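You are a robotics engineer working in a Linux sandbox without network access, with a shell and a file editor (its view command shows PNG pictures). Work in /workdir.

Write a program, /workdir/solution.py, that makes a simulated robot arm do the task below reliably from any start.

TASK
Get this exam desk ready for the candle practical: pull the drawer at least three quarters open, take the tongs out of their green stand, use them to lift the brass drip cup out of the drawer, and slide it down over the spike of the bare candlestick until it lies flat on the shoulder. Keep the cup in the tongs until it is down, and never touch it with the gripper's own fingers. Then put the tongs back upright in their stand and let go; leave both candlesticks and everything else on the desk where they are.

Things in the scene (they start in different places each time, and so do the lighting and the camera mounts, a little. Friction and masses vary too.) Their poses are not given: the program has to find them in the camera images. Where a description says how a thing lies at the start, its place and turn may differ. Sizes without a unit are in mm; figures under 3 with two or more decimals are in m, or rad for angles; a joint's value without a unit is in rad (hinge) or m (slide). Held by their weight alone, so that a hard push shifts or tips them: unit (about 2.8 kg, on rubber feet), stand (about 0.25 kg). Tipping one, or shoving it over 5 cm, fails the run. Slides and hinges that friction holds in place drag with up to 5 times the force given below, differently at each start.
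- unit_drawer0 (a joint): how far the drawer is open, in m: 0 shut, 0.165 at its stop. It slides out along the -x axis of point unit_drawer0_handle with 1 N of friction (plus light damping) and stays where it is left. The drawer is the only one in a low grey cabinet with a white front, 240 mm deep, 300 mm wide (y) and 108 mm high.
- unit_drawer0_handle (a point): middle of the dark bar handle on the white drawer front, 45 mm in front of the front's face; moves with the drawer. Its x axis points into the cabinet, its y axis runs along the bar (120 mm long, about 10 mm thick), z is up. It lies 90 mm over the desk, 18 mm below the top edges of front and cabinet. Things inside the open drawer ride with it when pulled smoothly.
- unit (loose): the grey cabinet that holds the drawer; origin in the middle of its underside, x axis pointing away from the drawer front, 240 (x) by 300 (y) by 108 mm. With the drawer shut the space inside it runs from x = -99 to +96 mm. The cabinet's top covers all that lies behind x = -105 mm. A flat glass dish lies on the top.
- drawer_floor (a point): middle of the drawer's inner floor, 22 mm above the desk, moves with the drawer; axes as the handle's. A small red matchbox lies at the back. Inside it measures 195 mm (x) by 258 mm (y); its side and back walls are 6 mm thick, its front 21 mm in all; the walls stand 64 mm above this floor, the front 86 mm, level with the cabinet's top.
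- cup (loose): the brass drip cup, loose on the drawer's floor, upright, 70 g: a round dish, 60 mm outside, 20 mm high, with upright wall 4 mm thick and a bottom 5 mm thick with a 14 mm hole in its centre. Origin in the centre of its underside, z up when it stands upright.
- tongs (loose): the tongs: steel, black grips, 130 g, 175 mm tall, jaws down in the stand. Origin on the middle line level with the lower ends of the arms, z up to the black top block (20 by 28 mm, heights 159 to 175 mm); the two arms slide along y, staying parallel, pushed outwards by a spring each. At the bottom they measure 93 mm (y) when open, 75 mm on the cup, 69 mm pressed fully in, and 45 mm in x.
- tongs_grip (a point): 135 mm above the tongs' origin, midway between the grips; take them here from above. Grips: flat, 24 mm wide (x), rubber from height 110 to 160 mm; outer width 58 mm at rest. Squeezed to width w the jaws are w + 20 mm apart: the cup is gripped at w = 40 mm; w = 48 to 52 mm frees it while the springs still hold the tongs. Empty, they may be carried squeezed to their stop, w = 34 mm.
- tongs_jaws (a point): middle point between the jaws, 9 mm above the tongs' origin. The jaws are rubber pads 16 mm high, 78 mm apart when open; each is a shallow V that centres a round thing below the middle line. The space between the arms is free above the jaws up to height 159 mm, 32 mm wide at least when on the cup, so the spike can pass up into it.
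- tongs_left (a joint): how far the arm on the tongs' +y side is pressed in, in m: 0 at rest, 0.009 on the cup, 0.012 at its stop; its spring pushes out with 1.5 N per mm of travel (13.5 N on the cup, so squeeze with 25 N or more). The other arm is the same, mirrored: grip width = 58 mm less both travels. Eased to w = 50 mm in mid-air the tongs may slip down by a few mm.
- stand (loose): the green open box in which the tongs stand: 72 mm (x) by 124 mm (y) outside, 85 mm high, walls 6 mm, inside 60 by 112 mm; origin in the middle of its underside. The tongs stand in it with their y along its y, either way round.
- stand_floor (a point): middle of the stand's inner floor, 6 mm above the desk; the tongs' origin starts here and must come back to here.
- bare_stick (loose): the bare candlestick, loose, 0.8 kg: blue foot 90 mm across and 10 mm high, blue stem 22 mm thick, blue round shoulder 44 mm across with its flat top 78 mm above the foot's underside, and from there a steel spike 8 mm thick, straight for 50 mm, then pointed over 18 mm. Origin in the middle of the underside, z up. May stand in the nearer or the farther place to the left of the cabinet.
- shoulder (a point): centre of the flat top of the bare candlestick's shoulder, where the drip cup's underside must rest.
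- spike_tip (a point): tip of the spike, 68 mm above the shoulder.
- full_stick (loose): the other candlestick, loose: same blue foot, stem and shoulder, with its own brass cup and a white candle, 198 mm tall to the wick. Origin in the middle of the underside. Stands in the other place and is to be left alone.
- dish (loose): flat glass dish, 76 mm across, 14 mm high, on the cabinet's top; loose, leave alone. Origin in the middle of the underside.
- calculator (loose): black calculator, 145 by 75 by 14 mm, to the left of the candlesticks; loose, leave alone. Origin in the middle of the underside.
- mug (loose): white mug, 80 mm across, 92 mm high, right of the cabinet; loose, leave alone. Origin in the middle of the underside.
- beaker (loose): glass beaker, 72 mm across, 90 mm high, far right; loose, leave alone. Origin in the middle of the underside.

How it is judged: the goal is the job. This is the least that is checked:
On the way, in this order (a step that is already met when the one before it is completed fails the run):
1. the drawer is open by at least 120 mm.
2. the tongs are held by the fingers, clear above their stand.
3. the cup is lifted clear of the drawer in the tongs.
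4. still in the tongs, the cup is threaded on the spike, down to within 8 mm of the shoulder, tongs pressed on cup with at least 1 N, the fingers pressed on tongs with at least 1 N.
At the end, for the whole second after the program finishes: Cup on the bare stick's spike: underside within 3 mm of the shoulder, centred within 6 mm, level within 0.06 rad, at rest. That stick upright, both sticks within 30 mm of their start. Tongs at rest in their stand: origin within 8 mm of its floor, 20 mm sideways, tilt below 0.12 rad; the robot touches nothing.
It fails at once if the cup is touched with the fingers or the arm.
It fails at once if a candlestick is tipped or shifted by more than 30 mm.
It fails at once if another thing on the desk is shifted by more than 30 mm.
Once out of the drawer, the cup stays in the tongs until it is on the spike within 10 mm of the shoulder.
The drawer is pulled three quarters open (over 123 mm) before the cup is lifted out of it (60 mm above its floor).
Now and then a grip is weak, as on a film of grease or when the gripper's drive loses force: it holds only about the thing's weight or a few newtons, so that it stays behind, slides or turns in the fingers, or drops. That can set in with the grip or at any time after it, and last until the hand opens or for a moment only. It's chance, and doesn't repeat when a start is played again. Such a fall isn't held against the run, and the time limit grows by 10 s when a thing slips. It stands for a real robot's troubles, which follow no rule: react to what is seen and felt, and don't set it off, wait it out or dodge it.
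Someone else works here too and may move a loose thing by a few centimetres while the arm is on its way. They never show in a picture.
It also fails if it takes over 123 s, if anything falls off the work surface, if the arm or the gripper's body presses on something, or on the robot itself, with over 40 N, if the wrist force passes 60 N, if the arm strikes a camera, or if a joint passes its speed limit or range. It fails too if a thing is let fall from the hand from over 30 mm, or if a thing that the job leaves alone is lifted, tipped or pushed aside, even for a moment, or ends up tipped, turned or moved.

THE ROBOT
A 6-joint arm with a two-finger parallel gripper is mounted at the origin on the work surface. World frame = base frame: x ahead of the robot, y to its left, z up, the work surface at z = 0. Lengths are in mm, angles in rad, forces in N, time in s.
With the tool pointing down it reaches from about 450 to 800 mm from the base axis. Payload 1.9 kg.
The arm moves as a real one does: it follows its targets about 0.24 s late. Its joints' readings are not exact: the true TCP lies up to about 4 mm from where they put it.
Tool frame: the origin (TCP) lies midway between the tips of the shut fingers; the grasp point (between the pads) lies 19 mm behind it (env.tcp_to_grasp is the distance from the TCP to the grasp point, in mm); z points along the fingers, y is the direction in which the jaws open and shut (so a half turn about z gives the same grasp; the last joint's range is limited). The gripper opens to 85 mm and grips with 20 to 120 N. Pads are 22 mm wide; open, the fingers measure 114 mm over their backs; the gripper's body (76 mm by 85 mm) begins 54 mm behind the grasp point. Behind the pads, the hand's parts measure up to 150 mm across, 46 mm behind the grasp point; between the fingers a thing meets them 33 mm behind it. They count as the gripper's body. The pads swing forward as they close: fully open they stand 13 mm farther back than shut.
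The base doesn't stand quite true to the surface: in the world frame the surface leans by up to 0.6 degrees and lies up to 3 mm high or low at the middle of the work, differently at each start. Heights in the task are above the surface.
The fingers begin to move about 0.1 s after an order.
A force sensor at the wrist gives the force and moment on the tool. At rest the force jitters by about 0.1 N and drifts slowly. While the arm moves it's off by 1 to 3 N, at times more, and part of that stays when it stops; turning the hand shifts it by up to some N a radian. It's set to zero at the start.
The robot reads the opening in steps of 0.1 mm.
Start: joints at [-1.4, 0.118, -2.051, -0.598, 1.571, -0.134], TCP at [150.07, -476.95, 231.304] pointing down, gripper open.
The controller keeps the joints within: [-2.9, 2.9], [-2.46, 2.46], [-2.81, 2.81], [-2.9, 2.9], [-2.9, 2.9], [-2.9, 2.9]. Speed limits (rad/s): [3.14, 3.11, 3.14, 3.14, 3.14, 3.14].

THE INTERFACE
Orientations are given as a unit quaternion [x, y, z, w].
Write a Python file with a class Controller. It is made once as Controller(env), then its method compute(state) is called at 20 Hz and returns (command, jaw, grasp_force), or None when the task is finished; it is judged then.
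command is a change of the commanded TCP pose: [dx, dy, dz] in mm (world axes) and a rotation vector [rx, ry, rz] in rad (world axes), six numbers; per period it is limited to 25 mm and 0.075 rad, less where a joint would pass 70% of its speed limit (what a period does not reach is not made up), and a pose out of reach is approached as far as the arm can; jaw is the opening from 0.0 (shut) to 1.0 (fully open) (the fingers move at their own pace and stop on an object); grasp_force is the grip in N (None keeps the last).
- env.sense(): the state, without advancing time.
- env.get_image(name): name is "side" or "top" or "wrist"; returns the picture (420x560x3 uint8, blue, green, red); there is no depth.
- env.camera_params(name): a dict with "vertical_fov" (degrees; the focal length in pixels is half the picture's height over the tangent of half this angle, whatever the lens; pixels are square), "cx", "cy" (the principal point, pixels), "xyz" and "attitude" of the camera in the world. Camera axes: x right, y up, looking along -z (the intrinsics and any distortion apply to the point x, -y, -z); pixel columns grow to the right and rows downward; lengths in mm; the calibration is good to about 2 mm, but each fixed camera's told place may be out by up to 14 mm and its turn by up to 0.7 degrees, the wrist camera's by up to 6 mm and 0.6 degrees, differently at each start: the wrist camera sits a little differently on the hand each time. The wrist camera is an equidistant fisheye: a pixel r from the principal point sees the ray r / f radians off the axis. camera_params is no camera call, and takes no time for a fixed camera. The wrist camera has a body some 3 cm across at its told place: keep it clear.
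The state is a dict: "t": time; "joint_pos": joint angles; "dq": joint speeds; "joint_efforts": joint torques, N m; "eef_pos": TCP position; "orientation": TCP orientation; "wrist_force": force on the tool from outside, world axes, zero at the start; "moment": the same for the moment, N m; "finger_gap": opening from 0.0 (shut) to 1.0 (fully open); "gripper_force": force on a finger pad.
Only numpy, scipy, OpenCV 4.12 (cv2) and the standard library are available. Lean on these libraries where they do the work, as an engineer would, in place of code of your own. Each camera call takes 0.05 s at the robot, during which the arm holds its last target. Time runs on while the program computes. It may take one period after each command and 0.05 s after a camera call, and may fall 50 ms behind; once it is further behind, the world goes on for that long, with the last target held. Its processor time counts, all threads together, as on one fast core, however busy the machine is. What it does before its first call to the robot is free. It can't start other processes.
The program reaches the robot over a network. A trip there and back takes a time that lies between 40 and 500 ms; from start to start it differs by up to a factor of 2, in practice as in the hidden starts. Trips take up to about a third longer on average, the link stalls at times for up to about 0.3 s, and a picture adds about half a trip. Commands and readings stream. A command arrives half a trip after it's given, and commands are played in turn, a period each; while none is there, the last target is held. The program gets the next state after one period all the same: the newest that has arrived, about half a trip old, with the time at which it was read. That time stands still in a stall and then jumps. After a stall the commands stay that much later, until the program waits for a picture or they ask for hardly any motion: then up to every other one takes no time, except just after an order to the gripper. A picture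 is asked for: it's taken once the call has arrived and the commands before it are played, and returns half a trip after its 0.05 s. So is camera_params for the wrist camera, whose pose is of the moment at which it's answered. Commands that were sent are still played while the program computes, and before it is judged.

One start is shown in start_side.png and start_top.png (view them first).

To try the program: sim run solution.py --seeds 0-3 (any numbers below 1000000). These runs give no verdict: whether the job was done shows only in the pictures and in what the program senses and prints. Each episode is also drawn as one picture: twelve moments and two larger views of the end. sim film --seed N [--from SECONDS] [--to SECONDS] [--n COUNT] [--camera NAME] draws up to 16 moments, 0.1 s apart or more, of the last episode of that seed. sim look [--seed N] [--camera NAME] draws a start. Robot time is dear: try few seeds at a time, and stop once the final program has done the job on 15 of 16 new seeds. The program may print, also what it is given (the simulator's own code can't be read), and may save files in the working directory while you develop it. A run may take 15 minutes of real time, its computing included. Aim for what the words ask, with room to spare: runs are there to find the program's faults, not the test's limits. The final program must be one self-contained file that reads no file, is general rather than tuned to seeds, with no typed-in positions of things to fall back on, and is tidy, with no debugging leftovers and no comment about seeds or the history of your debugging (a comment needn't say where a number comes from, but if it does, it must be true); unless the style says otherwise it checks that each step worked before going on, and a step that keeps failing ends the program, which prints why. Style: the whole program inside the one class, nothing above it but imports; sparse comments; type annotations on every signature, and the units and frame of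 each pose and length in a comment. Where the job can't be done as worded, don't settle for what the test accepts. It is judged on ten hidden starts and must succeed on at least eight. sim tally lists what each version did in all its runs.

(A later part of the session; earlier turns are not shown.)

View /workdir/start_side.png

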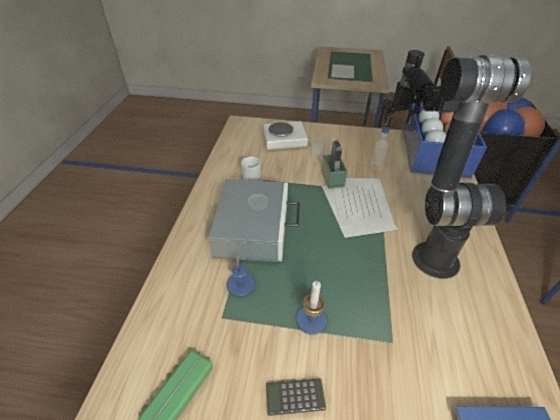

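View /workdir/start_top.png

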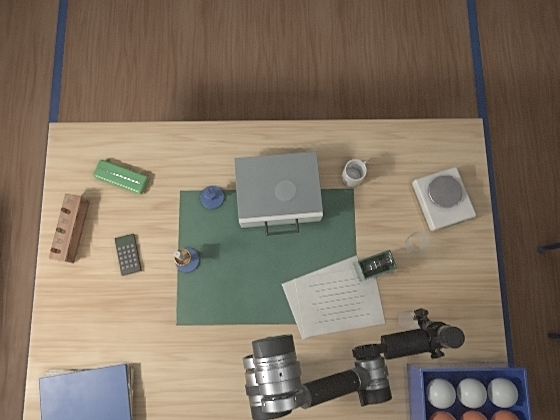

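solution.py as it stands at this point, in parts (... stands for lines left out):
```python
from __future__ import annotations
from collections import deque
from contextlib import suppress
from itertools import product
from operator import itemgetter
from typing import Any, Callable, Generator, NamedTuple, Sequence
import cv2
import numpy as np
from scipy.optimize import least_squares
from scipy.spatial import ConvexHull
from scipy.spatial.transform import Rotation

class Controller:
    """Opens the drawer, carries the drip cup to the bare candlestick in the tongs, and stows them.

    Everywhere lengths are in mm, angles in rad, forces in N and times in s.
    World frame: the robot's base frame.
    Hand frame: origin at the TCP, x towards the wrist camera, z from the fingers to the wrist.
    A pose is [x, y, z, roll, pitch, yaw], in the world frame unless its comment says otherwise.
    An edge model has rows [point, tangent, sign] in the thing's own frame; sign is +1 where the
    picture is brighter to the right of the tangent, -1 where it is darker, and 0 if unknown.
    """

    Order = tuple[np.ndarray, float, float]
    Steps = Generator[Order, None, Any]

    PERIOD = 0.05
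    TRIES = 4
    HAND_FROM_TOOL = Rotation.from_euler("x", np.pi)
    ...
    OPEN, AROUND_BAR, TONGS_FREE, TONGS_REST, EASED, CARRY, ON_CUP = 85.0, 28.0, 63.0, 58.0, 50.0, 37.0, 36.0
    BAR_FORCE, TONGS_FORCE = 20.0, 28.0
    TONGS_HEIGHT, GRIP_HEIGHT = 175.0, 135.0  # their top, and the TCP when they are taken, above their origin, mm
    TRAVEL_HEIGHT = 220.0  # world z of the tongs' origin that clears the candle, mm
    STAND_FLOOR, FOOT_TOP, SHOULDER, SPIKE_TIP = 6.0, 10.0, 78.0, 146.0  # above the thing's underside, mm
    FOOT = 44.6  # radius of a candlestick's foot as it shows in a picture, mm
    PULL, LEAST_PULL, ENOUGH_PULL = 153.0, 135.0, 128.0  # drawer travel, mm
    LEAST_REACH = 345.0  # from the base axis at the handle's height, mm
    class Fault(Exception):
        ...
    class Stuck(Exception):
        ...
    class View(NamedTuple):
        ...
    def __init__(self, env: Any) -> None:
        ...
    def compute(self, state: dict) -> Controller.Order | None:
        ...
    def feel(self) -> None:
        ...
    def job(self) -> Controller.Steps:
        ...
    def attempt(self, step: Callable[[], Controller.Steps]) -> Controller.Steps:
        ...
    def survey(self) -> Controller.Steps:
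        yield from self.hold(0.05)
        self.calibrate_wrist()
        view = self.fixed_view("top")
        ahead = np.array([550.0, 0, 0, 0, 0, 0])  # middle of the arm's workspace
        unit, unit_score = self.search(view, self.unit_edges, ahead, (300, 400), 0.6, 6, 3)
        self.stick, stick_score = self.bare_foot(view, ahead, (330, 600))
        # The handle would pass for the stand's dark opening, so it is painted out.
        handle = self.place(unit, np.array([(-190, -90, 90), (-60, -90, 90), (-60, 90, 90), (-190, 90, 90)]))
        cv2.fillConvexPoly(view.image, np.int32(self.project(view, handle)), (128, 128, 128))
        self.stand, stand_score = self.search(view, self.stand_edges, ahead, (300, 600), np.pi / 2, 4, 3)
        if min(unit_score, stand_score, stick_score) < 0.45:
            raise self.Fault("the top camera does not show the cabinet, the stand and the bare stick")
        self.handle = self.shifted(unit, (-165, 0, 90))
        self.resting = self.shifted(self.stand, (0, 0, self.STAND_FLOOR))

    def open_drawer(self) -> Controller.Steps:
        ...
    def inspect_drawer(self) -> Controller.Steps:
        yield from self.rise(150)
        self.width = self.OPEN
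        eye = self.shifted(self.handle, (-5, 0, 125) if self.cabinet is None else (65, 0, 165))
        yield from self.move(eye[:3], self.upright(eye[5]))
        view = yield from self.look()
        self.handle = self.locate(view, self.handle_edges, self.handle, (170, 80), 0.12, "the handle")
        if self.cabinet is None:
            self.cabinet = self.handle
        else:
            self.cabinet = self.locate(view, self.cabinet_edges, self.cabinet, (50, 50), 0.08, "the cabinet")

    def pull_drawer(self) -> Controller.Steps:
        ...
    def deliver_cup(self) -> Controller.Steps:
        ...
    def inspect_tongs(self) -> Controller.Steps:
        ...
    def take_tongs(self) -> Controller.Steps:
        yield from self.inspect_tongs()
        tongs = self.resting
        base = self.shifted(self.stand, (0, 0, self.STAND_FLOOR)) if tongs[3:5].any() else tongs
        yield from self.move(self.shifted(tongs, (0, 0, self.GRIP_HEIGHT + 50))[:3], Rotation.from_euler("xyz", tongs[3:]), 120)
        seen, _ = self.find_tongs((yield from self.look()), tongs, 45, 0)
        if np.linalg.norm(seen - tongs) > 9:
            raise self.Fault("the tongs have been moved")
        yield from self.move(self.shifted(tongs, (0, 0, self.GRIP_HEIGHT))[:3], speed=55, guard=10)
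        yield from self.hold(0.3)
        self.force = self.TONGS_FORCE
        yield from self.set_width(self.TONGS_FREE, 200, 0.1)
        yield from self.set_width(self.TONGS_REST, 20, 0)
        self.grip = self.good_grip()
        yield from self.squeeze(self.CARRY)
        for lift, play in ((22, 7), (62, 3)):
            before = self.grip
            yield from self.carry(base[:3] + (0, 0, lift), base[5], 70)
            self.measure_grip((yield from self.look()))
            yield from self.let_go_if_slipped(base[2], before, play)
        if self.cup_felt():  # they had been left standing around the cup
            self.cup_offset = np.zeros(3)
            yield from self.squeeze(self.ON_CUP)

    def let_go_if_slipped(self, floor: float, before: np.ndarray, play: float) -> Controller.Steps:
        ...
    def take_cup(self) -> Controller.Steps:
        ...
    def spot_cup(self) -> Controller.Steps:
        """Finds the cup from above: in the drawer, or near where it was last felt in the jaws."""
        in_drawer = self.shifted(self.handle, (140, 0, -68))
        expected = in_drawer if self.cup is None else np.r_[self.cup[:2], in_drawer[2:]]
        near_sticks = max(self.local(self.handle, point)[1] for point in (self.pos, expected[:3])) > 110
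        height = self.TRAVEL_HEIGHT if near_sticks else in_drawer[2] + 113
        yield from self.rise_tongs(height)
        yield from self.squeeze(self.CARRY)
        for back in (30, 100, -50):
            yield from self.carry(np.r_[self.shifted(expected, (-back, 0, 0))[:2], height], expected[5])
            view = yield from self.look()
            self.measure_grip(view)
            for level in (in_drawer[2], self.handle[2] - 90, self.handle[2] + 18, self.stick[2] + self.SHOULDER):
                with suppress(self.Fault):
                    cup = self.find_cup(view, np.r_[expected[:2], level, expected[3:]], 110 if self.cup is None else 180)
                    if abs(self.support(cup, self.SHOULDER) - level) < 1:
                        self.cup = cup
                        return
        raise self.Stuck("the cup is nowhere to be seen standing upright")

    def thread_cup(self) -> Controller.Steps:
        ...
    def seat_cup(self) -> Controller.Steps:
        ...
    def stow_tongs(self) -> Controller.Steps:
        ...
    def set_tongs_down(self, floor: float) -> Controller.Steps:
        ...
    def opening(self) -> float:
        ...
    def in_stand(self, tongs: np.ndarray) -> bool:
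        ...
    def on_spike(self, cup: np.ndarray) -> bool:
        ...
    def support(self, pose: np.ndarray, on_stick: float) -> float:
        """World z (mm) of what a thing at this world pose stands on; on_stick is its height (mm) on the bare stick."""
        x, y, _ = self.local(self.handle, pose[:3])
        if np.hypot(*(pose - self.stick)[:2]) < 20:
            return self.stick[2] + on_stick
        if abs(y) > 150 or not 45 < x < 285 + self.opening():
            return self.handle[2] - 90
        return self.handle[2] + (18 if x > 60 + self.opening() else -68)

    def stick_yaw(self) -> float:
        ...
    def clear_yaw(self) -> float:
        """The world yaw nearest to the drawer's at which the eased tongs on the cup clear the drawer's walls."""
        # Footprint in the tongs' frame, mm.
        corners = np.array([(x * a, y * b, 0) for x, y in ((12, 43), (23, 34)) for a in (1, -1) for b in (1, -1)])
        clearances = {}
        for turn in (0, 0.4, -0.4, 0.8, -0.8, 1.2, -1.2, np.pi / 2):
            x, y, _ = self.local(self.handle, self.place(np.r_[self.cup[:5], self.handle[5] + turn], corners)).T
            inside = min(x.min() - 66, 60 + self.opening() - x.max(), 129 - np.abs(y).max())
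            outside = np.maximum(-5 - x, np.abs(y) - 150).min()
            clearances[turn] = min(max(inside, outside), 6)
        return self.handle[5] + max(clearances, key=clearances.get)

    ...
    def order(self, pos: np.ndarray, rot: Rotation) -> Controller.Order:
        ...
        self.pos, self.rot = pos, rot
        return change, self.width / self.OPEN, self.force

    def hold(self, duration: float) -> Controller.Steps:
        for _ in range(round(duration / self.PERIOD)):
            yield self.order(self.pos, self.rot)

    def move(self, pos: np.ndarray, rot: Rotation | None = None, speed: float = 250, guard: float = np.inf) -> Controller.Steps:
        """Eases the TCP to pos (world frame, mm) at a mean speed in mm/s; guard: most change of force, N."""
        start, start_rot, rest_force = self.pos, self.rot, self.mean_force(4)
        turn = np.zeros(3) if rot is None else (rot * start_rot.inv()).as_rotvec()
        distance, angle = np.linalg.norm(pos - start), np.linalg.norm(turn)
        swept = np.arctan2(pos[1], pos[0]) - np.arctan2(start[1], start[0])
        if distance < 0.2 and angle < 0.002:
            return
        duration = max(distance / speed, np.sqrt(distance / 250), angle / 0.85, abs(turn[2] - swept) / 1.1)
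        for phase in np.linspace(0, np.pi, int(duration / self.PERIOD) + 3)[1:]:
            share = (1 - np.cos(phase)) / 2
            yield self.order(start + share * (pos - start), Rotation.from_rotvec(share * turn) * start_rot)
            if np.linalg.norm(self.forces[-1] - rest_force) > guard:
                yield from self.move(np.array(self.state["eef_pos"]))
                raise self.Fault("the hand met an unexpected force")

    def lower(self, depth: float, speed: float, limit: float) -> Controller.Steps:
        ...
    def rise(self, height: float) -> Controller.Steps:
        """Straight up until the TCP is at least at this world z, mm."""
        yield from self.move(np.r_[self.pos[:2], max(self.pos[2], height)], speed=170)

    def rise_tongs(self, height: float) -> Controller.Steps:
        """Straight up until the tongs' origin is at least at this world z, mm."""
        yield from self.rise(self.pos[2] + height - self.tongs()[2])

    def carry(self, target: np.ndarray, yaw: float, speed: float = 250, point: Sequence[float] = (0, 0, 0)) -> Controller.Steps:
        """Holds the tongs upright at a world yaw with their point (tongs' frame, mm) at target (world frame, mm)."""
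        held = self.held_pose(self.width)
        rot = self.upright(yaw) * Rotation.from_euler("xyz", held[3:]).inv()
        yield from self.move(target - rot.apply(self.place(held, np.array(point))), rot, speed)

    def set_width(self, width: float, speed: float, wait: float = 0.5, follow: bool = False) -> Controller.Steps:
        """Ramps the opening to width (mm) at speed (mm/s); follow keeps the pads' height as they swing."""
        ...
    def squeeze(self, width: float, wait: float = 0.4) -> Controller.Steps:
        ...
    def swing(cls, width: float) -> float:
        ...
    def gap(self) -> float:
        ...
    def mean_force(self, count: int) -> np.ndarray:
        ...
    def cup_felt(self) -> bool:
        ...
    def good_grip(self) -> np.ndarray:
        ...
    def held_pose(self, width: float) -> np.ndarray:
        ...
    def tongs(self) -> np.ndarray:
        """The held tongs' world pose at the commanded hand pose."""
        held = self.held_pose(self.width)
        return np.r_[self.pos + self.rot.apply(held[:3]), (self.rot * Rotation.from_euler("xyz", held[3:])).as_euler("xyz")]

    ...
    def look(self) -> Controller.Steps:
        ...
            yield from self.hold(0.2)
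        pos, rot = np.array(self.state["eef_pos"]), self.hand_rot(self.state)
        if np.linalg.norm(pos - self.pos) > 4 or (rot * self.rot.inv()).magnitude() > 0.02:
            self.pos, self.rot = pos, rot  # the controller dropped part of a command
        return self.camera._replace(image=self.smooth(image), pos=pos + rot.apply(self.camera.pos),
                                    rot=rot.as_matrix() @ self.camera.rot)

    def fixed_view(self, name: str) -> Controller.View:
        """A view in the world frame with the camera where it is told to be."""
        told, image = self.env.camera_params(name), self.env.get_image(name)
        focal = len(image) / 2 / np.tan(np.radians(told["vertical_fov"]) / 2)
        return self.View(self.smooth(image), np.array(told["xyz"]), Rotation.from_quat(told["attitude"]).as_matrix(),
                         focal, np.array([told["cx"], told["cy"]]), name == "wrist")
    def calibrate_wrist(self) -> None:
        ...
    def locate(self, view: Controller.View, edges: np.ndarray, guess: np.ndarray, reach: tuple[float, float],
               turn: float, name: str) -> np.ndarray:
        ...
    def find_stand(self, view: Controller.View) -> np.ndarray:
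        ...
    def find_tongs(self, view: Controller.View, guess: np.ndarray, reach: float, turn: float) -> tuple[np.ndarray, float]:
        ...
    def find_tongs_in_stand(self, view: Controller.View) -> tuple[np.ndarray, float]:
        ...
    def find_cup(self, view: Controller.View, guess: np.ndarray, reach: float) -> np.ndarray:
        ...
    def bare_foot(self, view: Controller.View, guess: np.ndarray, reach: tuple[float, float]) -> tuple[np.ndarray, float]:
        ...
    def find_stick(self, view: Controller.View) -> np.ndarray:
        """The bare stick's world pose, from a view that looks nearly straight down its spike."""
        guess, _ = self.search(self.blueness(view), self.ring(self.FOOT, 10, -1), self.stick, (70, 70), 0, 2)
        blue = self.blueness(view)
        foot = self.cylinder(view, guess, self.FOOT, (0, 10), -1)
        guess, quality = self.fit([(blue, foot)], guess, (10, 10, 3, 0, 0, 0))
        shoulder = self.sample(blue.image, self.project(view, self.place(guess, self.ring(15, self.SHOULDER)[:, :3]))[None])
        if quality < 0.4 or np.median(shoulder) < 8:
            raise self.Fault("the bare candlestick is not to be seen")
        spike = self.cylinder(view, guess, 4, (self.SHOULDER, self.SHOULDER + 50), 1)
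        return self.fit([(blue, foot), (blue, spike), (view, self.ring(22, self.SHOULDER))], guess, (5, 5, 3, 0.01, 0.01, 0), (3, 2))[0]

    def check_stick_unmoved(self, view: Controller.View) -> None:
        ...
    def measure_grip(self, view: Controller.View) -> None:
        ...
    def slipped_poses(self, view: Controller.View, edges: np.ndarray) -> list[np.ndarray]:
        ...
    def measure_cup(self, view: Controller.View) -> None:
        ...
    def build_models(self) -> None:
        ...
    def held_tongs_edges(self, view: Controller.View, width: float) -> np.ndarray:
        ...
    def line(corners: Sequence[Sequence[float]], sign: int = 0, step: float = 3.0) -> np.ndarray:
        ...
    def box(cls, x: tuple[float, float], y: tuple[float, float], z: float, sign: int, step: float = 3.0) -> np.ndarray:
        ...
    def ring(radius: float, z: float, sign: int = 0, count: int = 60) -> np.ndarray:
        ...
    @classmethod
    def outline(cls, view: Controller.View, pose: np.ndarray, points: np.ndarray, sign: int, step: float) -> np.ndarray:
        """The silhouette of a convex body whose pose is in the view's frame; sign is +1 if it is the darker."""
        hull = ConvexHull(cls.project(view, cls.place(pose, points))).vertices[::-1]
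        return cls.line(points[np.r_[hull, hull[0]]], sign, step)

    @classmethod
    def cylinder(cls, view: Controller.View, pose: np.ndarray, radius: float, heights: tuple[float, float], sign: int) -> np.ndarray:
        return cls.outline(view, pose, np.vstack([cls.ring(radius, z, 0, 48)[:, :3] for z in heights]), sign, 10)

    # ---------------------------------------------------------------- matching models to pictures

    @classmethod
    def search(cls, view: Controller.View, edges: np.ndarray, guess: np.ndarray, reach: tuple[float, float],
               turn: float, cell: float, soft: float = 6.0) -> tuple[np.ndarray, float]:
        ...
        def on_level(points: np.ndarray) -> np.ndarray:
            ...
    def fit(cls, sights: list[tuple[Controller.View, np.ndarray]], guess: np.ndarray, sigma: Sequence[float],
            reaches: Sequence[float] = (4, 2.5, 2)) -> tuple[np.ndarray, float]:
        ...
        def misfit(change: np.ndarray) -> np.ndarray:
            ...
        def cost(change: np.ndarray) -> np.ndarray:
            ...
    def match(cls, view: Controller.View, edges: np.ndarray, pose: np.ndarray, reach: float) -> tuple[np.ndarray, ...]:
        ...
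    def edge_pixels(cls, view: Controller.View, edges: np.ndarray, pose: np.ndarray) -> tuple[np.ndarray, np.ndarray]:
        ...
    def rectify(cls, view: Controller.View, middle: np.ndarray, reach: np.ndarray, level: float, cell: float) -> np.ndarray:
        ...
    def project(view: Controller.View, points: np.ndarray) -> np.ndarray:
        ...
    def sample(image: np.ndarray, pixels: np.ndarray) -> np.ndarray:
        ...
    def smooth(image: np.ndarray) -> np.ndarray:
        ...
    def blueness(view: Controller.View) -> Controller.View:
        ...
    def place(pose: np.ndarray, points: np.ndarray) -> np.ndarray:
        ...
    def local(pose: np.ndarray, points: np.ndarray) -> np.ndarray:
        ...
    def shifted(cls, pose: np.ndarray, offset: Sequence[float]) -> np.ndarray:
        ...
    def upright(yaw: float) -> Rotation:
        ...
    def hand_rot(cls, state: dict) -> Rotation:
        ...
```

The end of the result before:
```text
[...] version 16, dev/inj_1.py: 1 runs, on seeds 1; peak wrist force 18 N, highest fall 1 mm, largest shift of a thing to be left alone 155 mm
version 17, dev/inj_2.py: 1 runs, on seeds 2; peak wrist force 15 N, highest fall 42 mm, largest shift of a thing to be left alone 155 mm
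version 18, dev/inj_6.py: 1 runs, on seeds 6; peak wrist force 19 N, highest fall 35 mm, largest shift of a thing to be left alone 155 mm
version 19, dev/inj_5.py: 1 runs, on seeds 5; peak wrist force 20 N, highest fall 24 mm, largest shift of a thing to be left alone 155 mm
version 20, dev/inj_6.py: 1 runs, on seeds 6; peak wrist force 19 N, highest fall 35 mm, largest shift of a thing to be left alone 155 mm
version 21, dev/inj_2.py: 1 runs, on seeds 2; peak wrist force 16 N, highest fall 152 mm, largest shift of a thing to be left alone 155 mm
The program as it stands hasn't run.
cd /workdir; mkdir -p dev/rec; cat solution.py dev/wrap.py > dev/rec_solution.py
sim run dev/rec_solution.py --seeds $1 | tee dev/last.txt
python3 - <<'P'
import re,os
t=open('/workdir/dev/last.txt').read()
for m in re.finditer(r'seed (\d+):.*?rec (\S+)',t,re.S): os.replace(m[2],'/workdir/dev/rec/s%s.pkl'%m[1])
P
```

```bash
cd /workdir && cp solution.py dev/before_tidy.py && python3 - <<'P'
s=open('solution.py').read()
def r(a,b,n=1):
    global s
    assert s.count(a)>=1,a
    s=s.replace(a,b) if n==0 else s.replace(a,b,n)
r("fixed_view","told_view",0)
r('''    A pose is [x, y, z, roll, pitch, yaw], in the world frame unless its comment says otherwise.
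''','''    A pose is [x, y, z, roll, pitch, yaw], in the world frame unless its comment says otherwise.
    Offsets given to shifted() or place(), and results of local(), are in that pose's own frame.
''')
r("# middle of the arm's workspace","# middle of the arm's workspace, world frame, mm")
r("# The handle would pass for the stand's dark opening, so it is painted out.","# The handle would pass for the stand's dark opening, so it is painted out (unit frame, mm).")
r("        eye = self.shifted(self.handle, (-5, 0, 125) if self.cabinet is None else (65, 0, 165))\n",
  "        eye = self.shifted(self.handle, (-5, 0, 125) if self.cabinet is None else (65, 0, 165))  # handle frame, mm\n")
r("        in_drawer = self.shifted(self.handle, (140, 0, -68))\n","        in_drawer = self.shifted(self.handle, (140, 0, -68))  # middle of the drawer's floor: handle frame, mm\n")
r("        x, y, _ = self.local(self.handle, pose[:3])\n","        x, y, _ = self.local(self.handle, pose[:3])  # handle frame, mm\n")
r("""            x, y, _ = self.local(self.handle, self.place(np.r_[self.cup[:5], self.handle[5] + turn], corners)).T
""","""            footprint = self.place(np.r_[self.cup[:5], self.handle[5] + turn], corners)
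            x, y, _ = self.local(self.handle, footprint).T  # handle frame, mm
""")
r("""        return self.fit([(blue, foot), (blue, spike), (view, self.ring(22, self.SHOULDER))], guess, (5, 5, 3, 0.01, 0.01, 0), (3, 2))[0]
""","""        sights = [(blue, foot), (blue, spike), (view, self.ring(22, self.SHOULDER))]
        return self.fit(sights, guess, (5, 5, 3, 0.01, 0.01, 0), (3, 2))[0]
""")
r("""    def cylinder(cls, view: Controller.View, pose: np.ndarray, radius: float, heights: tuple[float, float], sign: int) -> np.ndarray:
""","""    def cylinder(cls, view: Controller.View, pose: np.ndarray, radius: float, heights: tuple[float, float],
                 sign: int) -> np.ndarray:
""")
r("""    def move(self, pos: np.ndarray, rot: Rotation | None = None, speed: float = 250, guard: float = np.inf) -> Controller.Steps:
""","""    def move(self, pos: np.ndarray, rot: Rotation | None = None, speed: float = 250,
             guard: float = np.inf) -> Controller.Steps:
""")
r("""    def carry(self, target: np.ndarray, yaw: float, speed: float = 250, point: Sequence[float] = (0, 0, 0)) -> Controller.Steps:
""","""    def carry(self, target: np.ndarray, yaw: float, speed: float = 250,
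              point: Sequence[float] = (0, 0, 0)) -> Controller.Steps:
""")
r("""        yield from self.move(self.shifted(tongs, (0, 0, self.GRIP_HEIGHT + 50))[:3], Rotation.from_euler("xyz", tongs[3:]), 120)
""","""        above = self.shifted(tongs, (0, 0, self.GRIP_HEIGHT + 50))
        yield from self.move(above[:3], Rotation.from_euler("xyz", above[3:]), 120)
""")
r("""        return np.r_[self.pos + self.rot.apply(held[:3]), (self.rot * Rotation.from_euler("xyz", held[3:])).as_euler("xyz")]
""","""        rot = self.rot * Rotation.from_euler("xyz", held[3:])
        return np.r_[self.pos + self.rot.apply(held[:3]), rot.as_euler("xyz")]
""")
r("""        for lift, play in ((22, 7), (62, 3)):
""","""        for lift, play in ((22, 7), (62, 3)):  # mm
""")
open('solution.py','w').write(s)
P
awk 'length>128{print FILENAME":"FNR": "length}' solution.py; python3 -c "import ast;ast.parse(open('solution.py').read())"; grep -n fixed_view dev/*.py | grep -v -e inj_ -e before -e rec_sol | head; cat dev/wrap.py; cat dev/sum.py
```

```text
solution.py:722: 131
dev/off.py:21:        c=C(Env(d));list(c.survey());print(c.stick,c.bare_foot(c.fixed_view('top'),np.array([550.,0,0,0,0,0]),(330,600))[1])
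dev/sol_v1.py:98:        view = self.fixed_view("top")
dev/sol_v1.py:411:    def fixed_view(self, name: str) -> Controller.View:
dev/sol_v1.py:420:        view = self.fixed_view("wrist")

import pickle as _pk, time as _tm
_Base = Controller
class Controller(_Base):
    _L = []
    def __init__(s, env):
        s._f = '/workdir/dev/rec/%d.pkl' % (_tm.time_ns() // 1000 % 10**11); print('rec', s._f)
        s._fh = open(s._f, 'wb'); _Base._me = s; s._buf = []; s._n = 0
        class E:
            sense = staticmethod(env.sense); camera_params = staticmethod(env.camera_params)
            def get_image(_, n):
                im = env.get_image(n); s._n += 1; s._w(('img', n, im, env.sense())); return im
        super().__init__(E())
    def _w(s, x):
        _pk.dump(x, s._fh); s._fh.flush()
    def compute(s, st):
        o = super().compute(st)
        s._w(('st', st, s.pos, s.width, s._where()))
        return o
    def _where(s):
        g = s.steps; n = []
        while g is not None and hasattr(g, 'gi_code'):
            n.append(g.gi_code.co_name); g = g.gi_yieldfrom
        return '/'.join(x for x in n if x not in ('job', 'attempt'))
    @classmethod
    def fit(c, si, *a, **k):
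        import sys
        p, q = super().fit(si, *a, **k); s = _Base._me
        f = sys._getframe(1); who = f.f_code.co_name + (':' + f.f_locals['name'] if 'name' in f.f_locals else '')
        s._w(('fit', who, s.state['t'], p, q, np.vstack([c.project(v, c.place(p, e[:, :3])) for v, e in si])))
        return p, q
    @classmethod
    def search(c, *a, **k):
        import sys
        p, q = super().search(*a, **k); _Base._me._w(('search', sys._getframe(1).f_code.co_name, p, q)); return p, q
from rep import *
import glob
from vis import tile
T=[]
for s in sys.argv[1:]:
    L=load(s);F=[x for x in L if x[0]=='fit'];S=[x for x in L if x[0]=='st']
    q={}
    for x in F:
        if x[1]!='find_stand': q.setdefault(x[1].split(':')[-1].replace('the ',''),[]).append(x[4])
    print('seed',s,' '.join('%s=%.2f'%(k,min(v)) for k,v in q.items()))
    g=np.array([np.r_[x[3][[0,2]],np.degrees(x[3][4])] for x in F if x[1]=='measure_grip'])
    sr=[x for x in L if x[0]=='search']
    print('    top',[round(x[3],2) for x in sr if x[1]=='survey'],'tongs top',[round(x[3],2) for x in sr if x[1]=='inspect_stand'],'grip x,z,pitch min',g.min(0) if len(g) else '','max',g.max(0) if len(g) else '')
    def seq(n): return ' '.join(str(x[3][:3].round().astype(int)) for x in F if n in x[1])
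    print('    handle',seq('handle'),'cab',seq('cabinet'),'cup',seq('find_cup'));print('    stand',seq('the stand'),'stick',seq('find_stick'))
    f=np.array([x[1]['wrist_force'] for x in S if 'thread_cup/lower' in x[4]])
    if len(f)>20: print('    threading lateral force range',np.ptp(f[:-12],axis=0))
    p=sorted(glob.glob('/workdir/pics/film_*_%s.png'%s),key=lambda n:int(n.split('_')[-2]))[-1];im=cv2.imread(p)
    st=[x for x in L if x[0]=='img'];k=[i for i,x in enumerate(L) if x[0]=='fit' and x[1]=='find_cup']
    w=[x for x in L[:k[-1]] if x[0]=='img'][-1][2][110:260,220:370] if k else np.zeros((150,150,3),'u1')
    o=np.hstack([im[760:1000,220:440],im[800:1040,680:1060],cv2.resize(w,(240,240))]).copy();cv2.putText(o,s,(5,25),0,.8,(0,255,255),2);T.append(o)
tile(T,2,'/workdir/dev/a.png')
```

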